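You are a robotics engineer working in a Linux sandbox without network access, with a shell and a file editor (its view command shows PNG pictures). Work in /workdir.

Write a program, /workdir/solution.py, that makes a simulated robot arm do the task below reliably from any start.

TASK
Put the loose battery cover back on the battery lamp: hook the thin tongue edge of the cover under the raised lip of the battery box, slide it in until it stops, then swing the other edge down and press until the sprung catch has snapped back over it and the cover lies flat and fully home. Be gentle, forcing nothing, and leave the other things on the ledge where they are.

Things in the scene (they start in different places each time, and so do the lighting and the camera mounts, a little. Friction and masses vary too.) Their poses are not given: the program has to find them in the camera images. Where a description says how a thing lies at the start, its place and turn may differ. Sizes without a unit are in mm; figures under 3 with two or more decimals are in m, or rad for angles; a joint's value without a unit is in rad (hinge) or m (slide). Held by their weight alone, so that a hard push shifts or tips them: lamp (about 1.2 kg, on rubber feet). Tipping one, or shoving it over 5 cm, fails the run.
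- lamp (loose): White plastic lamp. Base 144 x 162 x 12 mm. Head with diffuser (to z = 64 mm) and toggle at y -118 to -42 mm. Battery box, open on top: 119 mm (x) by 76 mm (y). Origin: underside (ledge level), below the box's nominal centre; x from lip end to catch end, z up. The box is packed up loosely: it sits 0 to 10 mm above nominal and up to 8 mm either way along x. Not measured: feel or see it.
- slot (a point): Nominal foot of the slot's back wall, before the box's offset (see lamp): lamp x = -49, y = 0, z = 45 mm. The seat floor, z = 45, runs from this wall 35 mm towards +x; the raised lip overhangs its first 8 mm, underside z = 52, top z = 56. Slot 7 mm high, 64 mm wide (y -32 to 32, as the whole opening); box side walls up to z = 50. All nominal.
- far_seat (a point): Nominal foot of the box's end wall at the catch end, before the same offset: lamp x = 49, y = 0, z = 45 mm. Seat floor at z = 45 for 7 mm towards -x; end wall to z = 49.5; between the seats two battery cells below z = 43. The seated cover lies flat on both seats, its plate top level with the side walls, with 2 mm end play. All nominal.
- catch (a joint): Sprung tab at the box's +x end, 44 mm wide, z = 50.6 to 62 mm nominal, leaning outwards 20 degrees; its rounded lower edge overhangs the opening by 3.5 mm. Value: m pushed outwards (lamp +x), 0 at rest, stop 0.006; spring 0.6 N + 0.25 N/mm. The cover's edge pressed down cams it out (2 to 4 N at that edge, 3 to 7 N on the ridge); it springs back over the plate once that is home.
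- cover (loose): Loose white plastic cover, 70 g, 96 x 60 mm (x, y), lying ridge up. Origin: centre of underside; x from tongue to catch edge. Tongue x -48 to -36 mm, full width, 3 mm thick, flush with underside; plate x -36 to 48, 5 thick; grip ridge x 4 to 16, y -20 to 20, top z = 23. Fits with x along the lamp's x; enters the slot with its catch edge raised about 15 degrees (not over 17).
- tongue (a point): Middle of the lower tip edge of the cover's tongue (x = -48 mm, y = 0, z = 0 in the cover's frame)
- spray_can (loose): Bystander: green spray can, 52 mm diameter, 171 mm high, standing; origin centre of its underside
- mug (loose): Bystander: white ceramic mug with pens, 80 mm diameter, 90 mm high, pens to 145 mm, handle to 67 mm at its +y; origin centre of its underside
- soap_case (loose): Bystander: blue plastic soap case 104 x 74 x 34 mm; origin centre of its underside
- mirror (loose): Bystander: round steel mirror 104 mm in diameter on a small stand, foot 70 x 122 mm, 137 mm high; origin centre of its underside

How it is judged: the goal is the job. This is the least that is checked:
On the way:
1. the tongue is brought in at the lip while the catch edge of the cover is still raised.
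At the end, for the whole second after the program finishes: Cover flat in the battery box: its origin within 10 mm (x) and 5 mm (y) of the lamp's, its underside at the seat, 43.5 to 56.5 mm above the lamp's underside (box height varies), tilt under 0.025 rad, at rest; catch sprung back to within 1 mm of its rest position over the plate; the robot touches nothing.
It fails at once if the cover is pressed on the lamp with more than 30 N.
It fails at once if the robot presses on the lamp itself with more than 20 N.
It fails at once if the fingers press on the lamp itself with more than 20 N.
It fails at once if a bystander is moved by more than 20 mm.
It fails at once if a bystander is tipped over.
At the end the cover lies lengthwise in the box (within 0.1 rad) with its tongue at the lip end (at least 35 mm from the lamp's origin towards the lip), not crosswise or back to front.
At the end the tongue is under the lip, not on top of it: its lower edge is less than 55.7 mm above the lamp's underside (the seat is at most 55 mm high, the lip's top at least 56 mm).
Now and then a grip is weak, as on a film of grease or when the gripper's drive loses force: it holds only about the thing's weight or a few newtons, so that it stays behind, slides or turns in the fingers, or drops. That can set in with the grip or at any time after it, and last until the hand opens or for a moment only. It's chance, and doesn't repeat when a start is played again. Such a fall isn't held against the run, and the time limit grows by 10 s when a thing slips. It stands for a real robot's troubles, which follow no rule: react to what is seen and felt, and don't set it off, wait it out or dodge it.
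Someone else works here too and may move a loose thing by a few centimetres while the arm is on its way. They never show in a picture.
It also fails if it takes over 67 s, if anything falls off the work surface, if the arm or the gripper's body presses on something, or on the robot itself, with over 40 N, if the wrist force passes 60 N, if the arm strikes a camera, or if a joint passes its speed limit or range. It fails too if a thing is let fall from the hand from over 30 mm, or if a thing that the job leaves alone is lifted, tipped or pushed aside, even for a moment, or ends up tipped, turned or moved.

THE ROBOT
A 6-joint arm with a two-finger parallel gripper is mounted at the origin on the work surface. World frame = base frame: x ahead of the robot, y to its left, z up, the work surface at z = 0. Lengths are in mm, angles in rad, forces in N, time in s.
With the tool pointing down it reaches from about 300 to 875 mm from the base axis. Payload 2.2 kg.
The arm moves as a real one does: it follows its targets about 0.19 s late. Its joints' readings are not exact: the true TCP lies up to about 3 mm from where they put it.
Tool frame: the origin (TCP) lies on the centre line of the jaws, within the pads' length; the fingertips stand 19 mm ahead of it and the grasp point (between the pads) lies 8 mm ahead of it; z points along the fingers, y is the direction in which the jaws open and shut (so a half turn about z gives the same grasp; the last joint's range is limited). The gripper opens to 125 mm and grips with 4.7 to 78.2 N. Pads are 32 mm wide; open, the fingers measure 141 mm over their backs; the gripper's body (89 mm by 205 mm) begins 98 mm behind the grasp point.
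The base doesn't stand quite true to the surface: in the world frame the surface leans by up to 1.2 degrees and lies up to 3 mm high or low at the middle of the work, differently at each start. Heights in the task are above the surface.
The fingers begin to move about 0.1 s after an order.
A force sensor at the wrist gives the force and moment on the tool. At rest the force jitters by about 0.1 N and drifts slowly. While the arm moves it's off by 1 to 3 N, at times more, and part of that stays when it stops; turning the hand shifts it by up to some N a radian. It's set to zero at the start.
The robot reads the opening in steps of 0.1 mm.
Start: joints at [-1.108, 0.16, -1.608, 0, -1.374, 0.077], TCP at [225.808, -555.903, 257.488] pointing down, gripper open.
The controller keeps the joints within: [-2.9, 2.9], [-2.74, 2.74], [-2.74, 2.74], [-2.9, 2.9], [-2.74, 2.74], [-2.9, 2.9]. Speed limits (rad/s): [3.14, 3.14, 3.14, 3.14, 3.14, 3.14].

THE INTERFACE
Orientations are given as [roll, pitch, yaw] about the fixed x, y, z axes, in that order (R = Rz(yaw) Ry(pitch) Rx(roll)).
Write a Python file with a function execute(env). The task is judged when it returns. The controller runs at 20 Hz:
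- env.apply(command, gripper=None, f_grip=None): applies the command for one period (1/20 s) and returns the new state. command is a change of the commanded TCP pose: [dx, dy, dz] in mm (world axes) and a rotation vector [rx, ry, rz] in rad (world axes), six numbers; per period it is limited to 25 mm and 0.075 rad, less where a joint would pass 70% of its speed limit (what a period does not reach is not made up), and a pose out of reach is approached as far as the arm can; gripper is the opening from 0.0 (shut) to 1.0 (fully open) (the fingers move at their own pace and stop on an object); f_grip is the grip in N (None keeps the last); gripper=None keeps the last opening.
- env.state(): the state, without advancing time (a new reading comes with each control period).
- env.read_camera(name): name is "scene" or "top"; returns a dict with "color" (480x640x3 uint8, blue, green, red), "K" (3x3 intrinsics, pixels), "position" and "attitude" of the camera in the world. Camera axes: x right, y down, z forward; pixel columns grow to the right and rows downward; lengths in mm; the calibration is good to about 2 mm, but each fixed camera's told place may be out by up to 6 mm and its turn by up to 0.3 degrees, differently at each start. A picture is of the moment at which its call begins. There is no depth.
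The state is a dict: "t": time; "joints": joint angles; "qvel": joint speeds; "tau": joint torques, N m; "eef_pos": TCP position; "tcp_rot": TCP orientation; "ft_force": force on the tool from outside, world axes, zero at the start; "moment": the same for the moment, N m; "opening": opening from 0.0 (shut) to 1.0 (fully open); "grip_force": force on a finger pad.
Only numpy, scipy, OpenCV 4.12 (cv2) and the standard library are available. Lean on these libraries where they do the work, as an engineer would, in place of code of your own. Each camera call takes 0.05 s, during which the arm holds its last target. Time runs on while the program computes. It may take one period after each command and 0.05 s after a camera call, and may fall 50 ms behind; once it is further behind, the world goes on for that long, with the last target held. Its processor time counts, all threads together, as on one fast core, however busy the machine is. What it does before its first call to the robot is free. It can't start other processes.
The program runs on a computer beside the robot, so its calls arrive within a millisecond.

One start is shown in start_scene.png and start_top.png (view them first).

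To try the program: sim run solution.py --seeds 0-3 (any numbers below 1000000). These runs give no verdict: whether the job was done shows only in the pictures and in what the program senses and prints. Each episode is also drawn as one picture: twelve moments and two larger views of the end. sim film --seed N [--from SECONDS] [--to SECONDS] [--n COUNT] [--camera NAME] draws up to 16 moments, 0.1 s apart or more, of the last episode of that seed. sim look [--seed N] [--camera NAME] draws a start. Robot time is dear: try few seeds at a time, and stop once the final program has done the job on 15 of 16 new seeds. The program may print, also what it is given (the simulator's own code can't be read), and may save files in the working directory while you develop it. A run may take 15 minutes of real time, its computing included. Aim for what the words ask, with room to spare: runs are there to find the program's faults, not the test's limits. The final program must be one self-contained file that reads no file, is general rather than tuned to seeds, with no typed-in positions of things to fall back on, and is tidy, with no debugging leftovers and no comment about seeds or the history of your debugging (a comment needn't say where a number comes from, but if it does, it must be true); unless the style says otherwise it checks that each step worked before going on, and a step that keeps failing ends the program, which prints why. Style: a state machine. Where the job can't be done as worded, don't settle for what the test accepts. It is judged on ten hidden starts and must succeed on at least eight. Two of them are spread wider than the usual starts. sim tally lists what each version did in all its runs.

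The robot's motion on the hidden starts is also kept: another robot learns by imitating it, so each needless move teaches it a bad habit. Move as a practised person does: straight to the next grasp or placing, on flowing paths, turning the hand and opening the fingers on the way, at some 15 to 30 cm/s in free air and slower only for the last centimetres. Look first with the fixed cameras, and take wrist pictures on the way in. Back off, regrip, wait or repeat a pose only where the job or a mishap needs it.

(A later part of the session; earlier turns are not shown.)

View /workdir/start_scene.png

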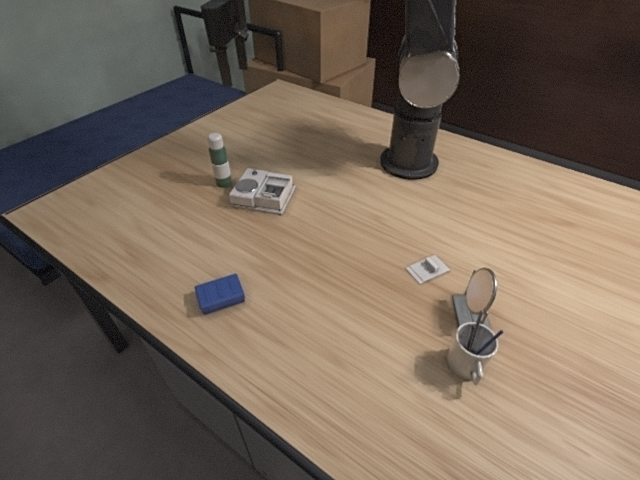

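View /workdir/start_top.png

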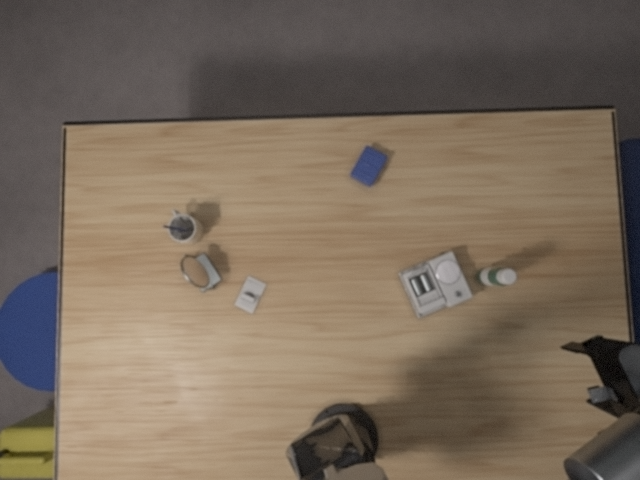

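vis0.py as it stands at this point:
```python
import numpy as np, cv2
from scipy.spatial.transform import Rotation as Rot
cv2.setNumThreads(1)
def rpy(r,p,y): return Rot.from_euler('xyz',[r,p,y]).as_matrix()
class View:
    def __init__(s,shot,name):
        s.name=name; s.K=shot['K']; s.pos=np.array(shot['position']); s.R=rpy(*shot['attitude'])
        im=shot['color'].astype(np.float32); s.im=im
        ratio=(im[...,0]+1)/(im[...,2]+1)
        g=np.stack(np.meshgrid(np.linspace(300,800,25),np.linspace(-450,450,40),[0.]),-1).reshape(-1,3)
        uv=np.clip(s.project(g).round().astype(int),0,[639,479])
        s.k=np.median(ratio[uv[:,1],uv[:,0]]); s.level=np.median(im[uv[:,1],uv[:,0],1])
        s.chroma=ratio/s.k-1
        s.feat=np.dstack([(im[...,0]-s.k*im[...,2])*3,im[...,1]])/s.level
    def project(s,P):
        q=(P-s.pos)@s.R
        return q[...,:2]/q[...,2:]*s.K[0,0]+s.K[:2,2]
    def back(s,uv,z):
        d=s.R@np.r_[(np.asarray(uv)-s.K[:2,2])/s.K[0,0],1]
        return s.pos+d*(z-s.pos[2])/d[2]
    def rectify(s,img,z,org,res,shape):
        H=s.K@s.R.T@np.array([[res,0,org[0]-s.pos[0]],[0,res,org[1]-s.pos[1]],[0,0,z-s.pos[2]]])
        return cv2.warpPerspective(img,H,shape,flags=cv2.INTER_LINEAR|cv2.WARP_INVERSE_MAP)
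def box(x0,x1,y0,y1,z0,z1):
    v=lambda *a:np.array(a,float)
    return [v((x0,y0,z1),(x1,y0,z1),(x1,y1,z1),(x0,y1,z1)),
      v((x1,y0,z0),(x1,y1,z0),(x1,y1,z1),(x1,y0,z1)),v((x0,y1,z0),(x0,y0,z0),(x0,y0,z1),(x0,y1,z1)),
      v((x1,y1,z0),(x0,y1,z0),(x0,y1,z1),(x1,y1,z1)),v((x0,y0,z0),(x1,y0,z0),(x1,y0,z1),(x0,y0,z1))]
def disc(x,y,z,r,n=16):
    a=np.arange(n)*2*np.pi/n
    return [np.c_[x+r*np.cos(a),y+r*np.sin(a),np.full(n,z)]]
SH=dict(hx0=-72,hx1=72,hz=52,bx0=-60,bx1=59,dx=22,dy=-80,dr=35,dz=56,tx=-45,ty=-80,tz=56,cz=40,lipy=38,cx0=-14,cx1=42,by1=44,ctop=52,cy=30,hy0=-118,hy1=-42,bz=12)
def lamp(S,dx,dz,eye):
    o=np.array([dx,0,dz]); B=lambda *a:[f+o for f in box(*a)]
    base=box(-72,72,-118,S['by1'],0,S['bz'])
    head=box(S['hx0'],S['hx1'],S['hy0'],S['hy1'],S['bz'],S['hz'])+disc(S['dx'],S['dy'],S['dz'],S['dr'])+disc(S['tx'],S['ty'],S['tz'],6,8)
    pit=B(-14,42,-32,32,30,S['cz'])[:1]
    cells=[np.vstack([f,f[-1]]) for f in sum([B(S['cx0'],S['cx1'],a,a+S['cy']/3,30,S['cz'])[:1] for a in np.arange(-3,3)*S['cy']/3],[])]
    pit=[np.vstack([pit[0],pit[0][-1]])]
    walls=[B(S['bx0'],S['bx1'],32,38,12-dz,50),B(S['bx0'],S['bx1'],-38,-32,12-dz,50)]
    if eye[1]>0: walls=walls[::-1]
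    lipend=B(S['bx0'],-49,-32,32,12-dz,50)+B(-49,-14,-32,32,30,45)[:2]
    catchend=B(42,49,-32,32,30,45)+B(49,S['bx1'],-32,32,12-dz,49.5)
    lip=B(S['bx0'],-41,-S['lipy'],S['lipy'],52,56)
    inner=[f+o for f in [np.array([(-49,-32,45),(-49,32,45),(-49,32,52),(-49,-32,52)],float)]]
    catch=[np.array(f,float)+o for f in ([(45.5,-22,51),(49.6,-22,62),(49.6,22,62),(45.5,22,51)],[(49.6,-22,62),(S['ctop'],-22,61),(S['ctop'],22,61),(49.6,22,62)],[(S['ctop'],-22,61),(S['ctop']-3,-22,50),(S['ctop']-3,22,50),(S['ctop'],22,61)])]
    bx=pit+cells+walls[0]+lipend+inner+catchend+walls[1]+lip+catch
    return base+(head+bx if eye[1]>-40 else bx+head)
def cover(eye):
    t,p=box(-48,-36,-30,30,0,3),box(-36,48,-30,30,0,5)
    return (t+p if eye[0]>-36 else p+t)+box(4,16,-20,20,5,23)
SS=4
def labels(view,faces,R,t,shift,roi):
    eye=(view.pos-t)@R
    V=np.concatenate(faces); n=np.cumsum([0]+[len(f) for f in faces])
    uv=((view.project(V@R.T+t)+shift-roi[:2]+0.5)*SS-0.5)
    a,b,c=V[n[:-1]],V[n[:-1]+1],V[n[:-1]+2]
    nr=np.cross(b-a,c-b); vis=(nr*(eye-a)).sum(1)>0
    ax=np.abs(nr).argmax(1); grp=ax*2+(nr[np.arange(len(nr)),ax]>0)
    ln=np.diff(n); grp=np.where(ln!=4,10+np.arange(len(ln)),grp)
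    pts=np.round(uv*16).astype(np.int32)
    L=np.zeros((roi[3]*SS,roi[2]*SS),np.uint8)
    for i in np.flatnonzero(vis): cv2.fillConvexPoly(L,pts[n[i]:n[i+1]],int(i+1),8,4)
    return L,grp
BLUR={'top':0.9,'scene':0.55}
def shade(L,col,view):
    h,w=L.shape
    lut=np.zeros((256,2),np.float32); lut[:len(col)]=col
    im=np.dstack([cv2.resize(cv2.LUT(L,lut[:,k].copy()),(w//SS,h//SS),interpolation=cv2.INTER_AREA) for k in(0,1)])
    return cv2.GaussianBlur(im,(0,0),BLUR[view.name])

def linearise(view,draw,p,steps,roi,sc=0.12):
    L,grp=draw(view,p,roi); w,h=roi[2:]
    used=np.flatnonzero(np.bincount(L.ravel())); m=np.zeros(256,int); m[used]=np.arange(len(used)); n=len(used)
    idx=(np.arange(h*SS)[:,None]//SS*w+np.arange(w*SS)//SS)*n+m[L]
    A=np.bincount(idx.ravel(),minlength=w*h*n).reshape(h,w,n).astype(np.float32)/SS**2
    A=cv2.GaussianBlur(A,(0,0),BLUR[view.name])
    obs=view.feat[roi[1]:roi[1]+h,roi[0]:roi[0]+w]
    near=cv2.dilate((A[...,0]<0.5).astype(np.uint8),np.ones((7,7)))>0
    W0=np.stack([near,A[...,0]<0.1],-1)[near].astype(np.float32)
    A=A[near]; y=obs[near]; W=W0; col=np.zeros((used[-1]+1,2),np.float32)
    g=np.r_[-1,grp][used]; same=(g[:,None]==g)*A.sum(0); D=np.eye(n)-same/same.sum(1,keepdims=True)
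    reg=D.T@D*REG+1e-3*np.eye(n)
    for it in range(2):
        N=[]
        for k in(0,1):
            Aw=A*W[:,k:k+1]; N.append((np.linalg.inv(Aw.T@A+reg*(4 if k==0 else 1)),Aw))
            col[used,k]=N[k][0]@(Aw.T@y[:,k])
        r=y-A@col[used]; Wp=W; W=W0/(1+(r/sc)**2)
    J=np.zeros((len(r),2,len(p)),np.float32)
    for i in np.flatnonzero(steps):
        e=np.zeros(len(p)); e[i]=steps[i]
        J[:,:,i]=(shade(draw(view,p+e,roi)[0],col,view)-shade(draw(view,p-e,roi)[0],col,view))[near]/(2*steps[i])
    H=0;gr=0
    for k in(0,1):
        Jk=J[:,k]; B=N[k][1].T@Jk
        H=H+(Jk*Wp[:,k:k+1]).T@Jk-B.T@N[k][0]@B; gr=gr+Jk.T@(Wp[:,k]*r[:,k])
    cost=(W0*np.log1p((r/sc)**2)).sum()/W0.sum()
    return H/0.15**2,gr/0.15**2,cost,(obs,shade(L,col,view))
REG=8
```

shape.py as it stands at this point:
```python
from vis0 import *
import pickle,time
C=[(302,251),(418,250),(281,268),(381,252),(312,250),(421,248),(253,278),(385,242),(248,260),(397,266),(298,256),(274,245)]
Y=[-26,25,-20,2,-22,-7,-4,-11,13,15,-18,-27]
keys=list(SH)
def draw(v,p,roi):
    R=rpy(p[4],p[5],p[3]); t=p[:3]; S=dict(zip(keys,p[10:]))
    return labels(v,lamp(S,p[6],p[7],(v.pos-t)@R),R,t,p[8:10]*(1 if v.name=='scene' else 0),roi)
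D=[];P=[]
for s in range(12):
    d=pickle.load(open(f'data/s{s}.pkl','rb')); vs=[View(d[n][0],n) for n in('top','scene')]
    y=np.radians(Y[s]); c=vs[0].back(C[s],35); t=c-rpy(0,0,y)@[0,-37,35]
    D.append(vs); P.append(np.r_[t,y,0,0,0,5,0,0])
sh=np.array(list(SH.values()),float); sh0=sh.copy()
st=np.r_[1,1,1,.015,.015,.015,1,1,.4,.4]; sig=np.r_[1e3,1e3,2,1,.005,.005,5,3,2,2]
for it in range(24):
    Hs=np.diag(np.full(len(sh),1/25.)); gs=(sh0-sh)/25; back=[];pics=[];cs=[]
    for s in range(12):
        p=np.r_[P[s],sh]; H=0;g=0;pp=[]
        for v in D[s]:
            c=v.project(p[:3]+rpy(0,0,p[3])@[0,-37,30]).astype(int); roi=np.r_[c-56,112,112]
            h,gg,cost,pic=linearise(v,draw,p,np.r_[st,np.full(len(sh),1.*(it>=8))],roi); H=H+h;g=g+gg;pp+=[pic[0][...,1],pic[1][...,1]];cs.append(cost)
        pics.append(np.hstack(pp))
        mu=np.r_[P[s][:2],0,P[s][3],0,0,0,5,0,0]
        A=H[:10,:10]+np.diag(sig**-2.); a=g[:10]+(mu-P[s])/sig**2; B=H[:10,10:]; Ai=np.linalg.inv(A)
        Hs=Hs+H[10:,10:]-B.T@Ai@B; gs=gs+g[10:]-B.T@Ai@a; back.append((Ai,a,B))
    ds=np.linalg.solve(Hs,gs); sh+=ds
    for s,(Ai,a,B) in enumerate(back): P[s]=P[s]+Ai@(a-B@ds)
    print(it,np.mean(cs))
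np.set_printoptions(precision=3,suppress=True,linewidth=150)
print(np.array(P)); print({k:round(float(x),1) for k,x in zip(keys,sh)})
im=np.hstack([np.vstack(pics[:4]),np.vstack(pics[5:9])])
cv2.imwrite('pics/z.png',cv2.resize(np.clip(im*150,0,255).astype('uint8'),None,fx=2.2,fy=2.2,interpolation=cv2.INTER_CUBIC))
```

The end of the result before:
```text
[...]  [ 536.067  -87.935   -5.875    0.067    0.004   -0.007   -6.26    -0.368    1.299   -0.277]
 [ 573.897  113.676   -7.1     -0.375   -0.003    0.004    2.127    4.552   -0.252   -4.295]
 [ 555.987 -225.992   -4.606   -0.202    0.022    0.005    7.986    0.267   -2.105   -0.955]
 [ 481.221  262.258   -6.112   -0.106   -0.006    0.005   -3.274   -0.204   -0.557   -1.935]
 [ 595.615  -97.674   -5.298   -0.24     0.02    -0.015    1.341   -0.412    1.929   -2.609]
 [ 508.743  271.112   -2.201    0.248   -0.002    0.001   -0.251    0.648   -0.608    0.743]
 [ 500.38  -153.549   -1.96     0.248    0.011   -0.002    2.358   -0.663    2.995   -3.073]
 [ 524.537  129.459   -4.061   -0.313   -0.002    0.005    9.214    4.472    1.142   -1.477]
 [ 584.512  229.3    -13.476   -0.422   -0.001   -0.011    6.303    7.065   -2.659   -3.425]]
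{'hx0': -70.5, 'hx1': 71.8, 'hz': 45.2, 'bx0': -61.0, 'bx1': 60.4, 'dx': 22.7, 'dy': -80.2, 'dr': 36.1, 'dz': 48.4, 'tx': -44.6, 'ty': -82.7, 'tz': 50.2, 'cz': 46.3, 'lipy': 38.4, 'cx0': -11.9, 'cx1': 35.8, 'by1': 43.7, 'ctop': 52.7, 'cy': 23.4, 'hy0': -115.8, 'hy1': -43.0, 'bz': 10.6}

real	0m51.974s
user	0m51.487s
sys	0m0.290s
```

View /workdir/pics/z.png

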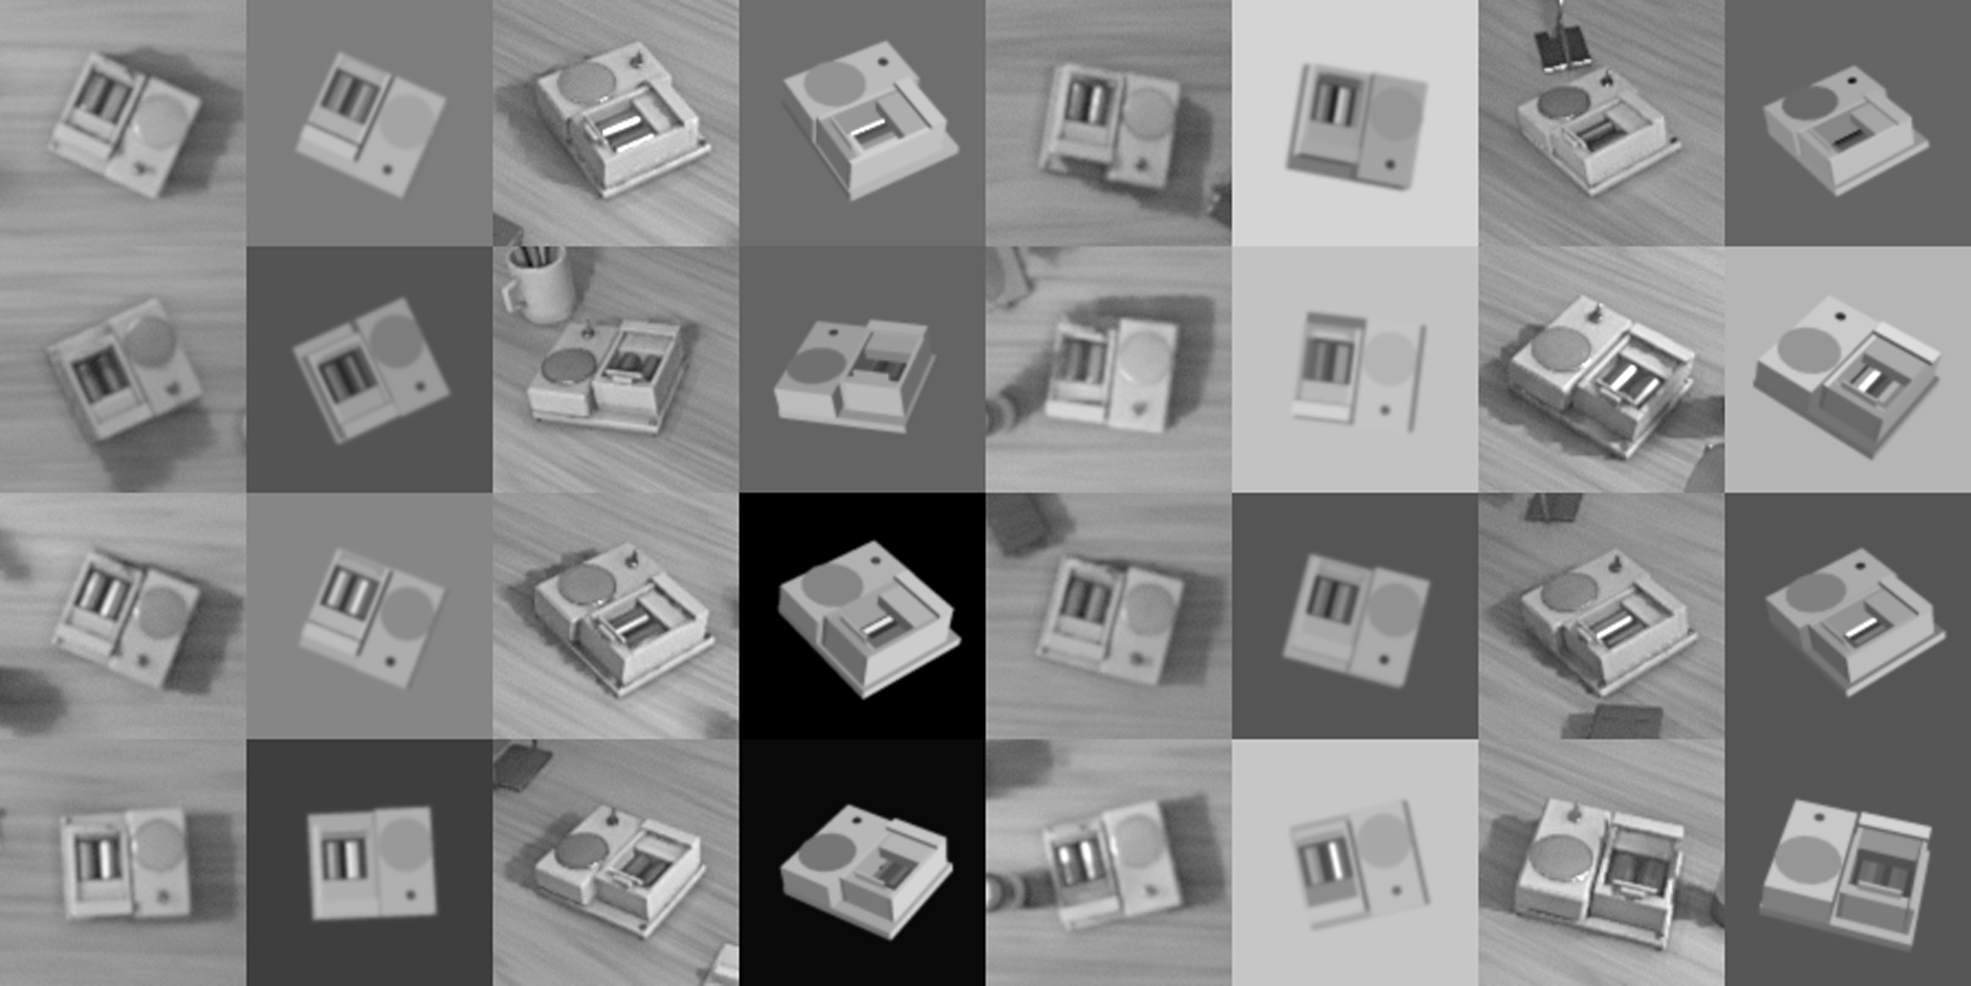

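```bash
cd /workdir; cat >> shape.py <<'E'
pickle.dump((P,sh),open('fit.pkl','wb'))
E
cat > ov.py <<'E'
from vis0 import *
import pickle
ims=[]
for s,c in ((8,(400,277)),(3,(284,217)),(4,(326,257)),(11,(366,282))):
    d=pickle.load(open(f'data/s{s}.pkl','rb')); im=np.mean([x['color'] for x in d['scene']],0)
    im=cv2.resize(im[c[1]-48:c[1]+48,c[0]-48:c[0]+48],None,fx=10,fy=10,interpolation=cv2.INTER_LANCZOS4)
    ims.append(np.clip(im*1.15,0,255).astype('uint8'))
cv2.imwrite('pics/z.png',np.vstack([np.hstack(ims[:2]),np.hstack(ims[2:])]))
E
python3 ov.py
```

View /workdir/pics/z.png

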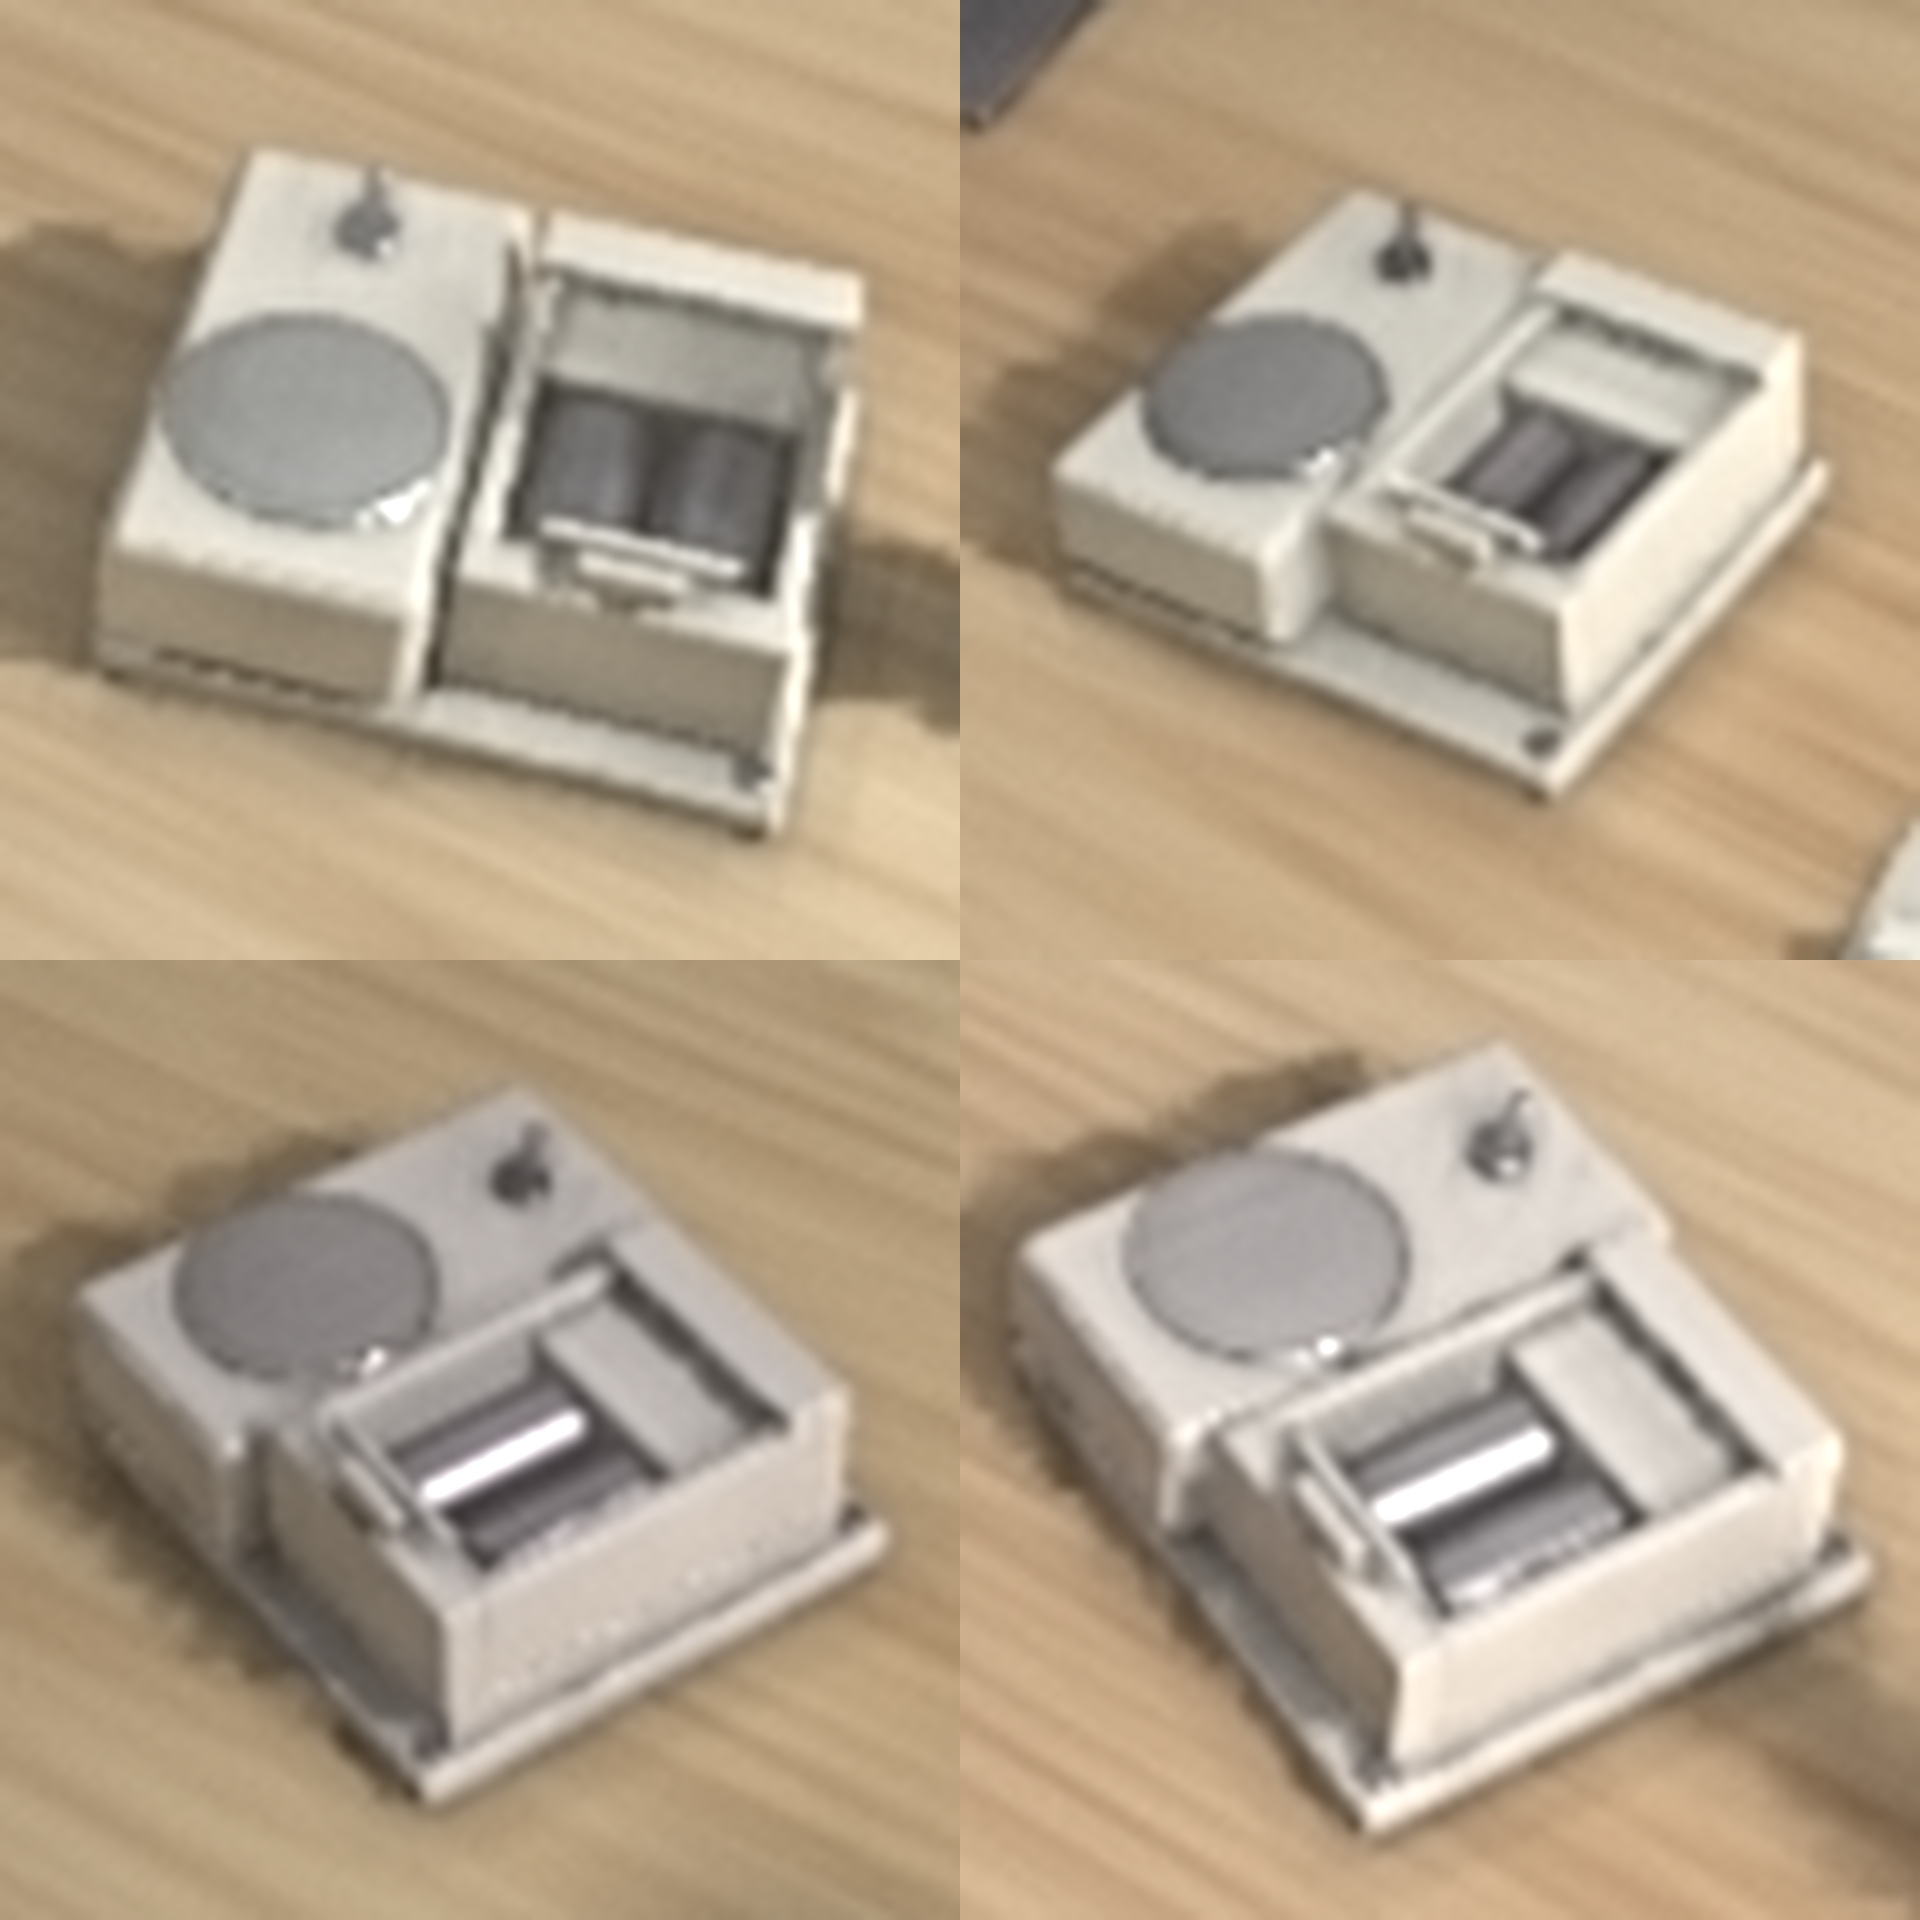

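```bash
cd /workdir; python3 - <<'E'
s=open('vis0.py').read()
a=s.index('SH=dict'); b=s.index('def cover')
s=s[:a]+'''SH=dict(hx0=-71,hx1=71,hz=50,bx0=-61,bx1=58,dx=22,dy=-80,dr=35,dz=54,tx=-45,ty=-81,tz=54,cz=29,cr=13,cy=15,lipy=38,by1=44,hy0=-117,hy1=-42,bz=12,bz0=3,seat=-14,lipx=-41,shx=-43,fz=28,ct0=49.6,ct1=53,ctz=62)
def own(fs): return [np.vstack([f,f[-1]]) for f in fs]
def lamp(S,dx,dz,eye):
    o=np.array([dx,0,dz]); B=lambda *a:[f+o for f in box(*a)]
    base=box(-72,72,-118,S['by1'],S['bz0'],S['bz'])+disc(64,36,S['bz'],4,6)+disc(-64,36,S['bz'],4,6)
    head=box(S['hx0'],S['hx1'],S['hy0'],S['hy1'],S['bz'],S['hz'])+disc(S['dx'],S['dy'],S['dz'],S['dr'])+disc(S['tx'],S['ty'],S['tz'],7,8)
    pit=own(B(-14,42,-32,32,20,S['fz'])[:1])
    cells=[]
    for c in ((-1,1) if eye[1]>0 else (1,-1)):
        a=np.radians([-10,40,73,107,140,190]); y=c*S['cy']-S['cr']*np.cos(a); z=S['cz']+S['cr']*np.sin(a)
        cells+=own([np.array([(-13,y[i],z[i]),(41,y[i],z[i]),(41,y[i+1],z[i+1]),(-13,y[i+1],z[i+1])])+o for i in range(5)])
    w1,w0=B(S['bx0'],S['bx1'],32,38,S['bz']-dz,50),B(S['bx0'],S['bx1'],-38,-32,S['bz']-dz,50)
    inner=own([B(-49,49,32,38,S['fz'],50)[4],B(-49,49,-38,-32,S['fz'],50)[3],B(-49,S['seat'],-32,32,S['fz'],45)[1]])
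    seats=B(-49,S['seat'],-32,32,30,45)[:1]+own(B(-49,S['shx'],-32,32,30,45)[:1]+B(-55,-49,-32,32,45,52)[1:2])+B(42,49,-32,32,30,45)[:1]
    outer=B(S['bx0'],S['bx1'],-38,38,S['bz']-dz,50)[1:]+[w1[0],w0[0]]+B(49,S['bx1'],-32,32,0,49.7)[:1]
    lip=B(S['bx0'],S['lipx'],-S['lipy'],S['lipy'],50,56); lip[1]=B(S['bx0'],S['lipx'],-S['lipy'],S['lipy'],52,56)[1]
    a,b,z=S['ct0'],S['ct1'],S['ctz']
    catch=own([np.array(f,float)+o for f in ([(45.5,-22,51),(a,-22,z),(a,22,z),(45.5,22,51)],[(a,-22,z),(b,-22,z-1),(b,22,z-1),(a,22,z)],[(b,-22,z-1),(b-3,-22,50),(b-3,22,50),(b,22,z-1)])])
    bx=pit+inner+cells+seats+outer+lip+catch
    return base+(head+bx if eye[1]>-40 else bx+head)
'''+s[b:]
s=s.replace("reg*(4 if k==0 else 1)","reg*(2 if k==0 else 1)")
s=s.replace("    near=cv2.dilate","    if extra:\n        obs=cv2.GaussianBlur(obs,(0,0),extra); A=cv2.GaussianBlur(A,(0,0),extra)\n    near=cv2.dilate").replace("roi,sc=0.12","roi,sc=0.15,extra=0")
s=s.replace("J[:,:,i]=(shade(draw(view,p+e,roi)[0],col,view)-shade(draw(view,p-e,roi)[0],col,view))[near]/(2*steps[i])","d=shade(draw(view,p+e,roi)[0],col,view)-shade(draw(view,p-e,roi)[0],col,view)\n        if extra: d=cv2.GaussianBlur(d,(0,0),extra)\n        J[:,:,i]=d[near]/(2*steps[i])")
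open('vis0.py','w').write(s)
s=open('shape.py').read()
s=s.replace("*(it>=8))],roi)","*(it>=8))],roi,extra=2 if it<3 else 1 if it<5 else 0)").replace("P[s]+Ai@(a-B@ds)","P[s]+1.6*Ai@(a-B@ds)").replace("sh+=ds","sh+=1.6*ds").replace("range(24)","range(22)")
s=s.replace("sig=np.r_[1e3,1e3,2,1,.005,.005,5,3,2,2]","sig=np.r_[1e3,1e3,4,1,.008,.008,5,3,3,3]")
open('shape.py','w').write(s)
E
time OPENBLAS_NUM_THREADS=1 python3 shape.py
```

View /workdir/pics/z.png

```text
0 0.21184188
1 0.09657989
2 0.08152116
3 0.16371244
4 0.15570882
5 0.2507578
6 0.24352741
7 0.24128763
8 0.24062137
9 0.22815986
10 0.22305255
11 0.22080493
12 0.22021711
13 0.2197969
14 0.22004743
15 0.2202586
16 0.21962065
17 0.21975659
18 0.21985525
19 0.2196085
20 0.21946244
21 0.22008578
[[ 571.128  119.436    3.248   -0.427   -0.016   -0.017   10.614    6.566    2.228   -3.574]
 [ 534.801 -210.378  -11.768    0.407    0.009   -0.007   -6.439    3.169   -3.069   -3.171]
 [ 518.827  188.131   -5.643   -0.359    0.012   -0.019    9.395   10.4      2.335   -2.549]
 [ 536.227  -87.117   -4.571    0.07     0.013   -0.017   -5.88    -0.898    1.169   -0.141]
 [ 574.218  113.977   -8.075   -0.376    0.007    0.004    4.752   10.431   -0.611   -4.702]
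 [ 555.676 -226.356   -8.442   -0.199    0.029    0.005    8.794   -0.392   -2.14    -1.999]
 [ 481.706  259.219   11.094   -0.104   -0.006    0.003   -1.504    0.375   -0.237    3.285]
 [ 595.849  -97.039   -4.553   -0.242    0.037   -0.015    2.735    1.473    1.69    -2.651]
 [ 508.479  270.13     1.252    0.256   -0.006    0.002   -0.969   -1.41    -0.355    1.725]
 [ 500.365 -153.312   -2.715    0.25     0.016   -0.004    3.003   -0.605    3.203   -3.43 ]
 [ 523.268  127.025   -2.94    -0.306   -0.04     0.006   10.36     7.627    1.668    0.165]
 [ 584.882  229.424  -12.395   -0.424    0.011   -0.012    6.993    6.851   -2.666   -3.317]]
{'hx0': -70.5, 'hx1': 71.6, 'hz': 45.4, 'bx0': -61.5, 'bx1': 59.2, 'dx': 22.3, 'dy': -80.6, 'dr': 36.1, 'dz': 48.2, 'tx': -44.8, 'ty': -82.3, 'tz': 50.0, 'cz': 30.5, 'cr': 13.2, 'cy': 14.3, 'lipy': 38.7, 'by1': 43.6, 'hy0': -115.9, 'hy1': -42.5, 'bz': 8.8, 'bz0': -0.5, 'seat': -15.5, 'lipx': -41.6, 'shx': -38.5, 'fz': 35.8, 'ct0': 46.4, 'ct1': 60.2, 'ctz': 61.6}

real	0m59.780s
user	0m59.416s
sys	0m0.212s
```

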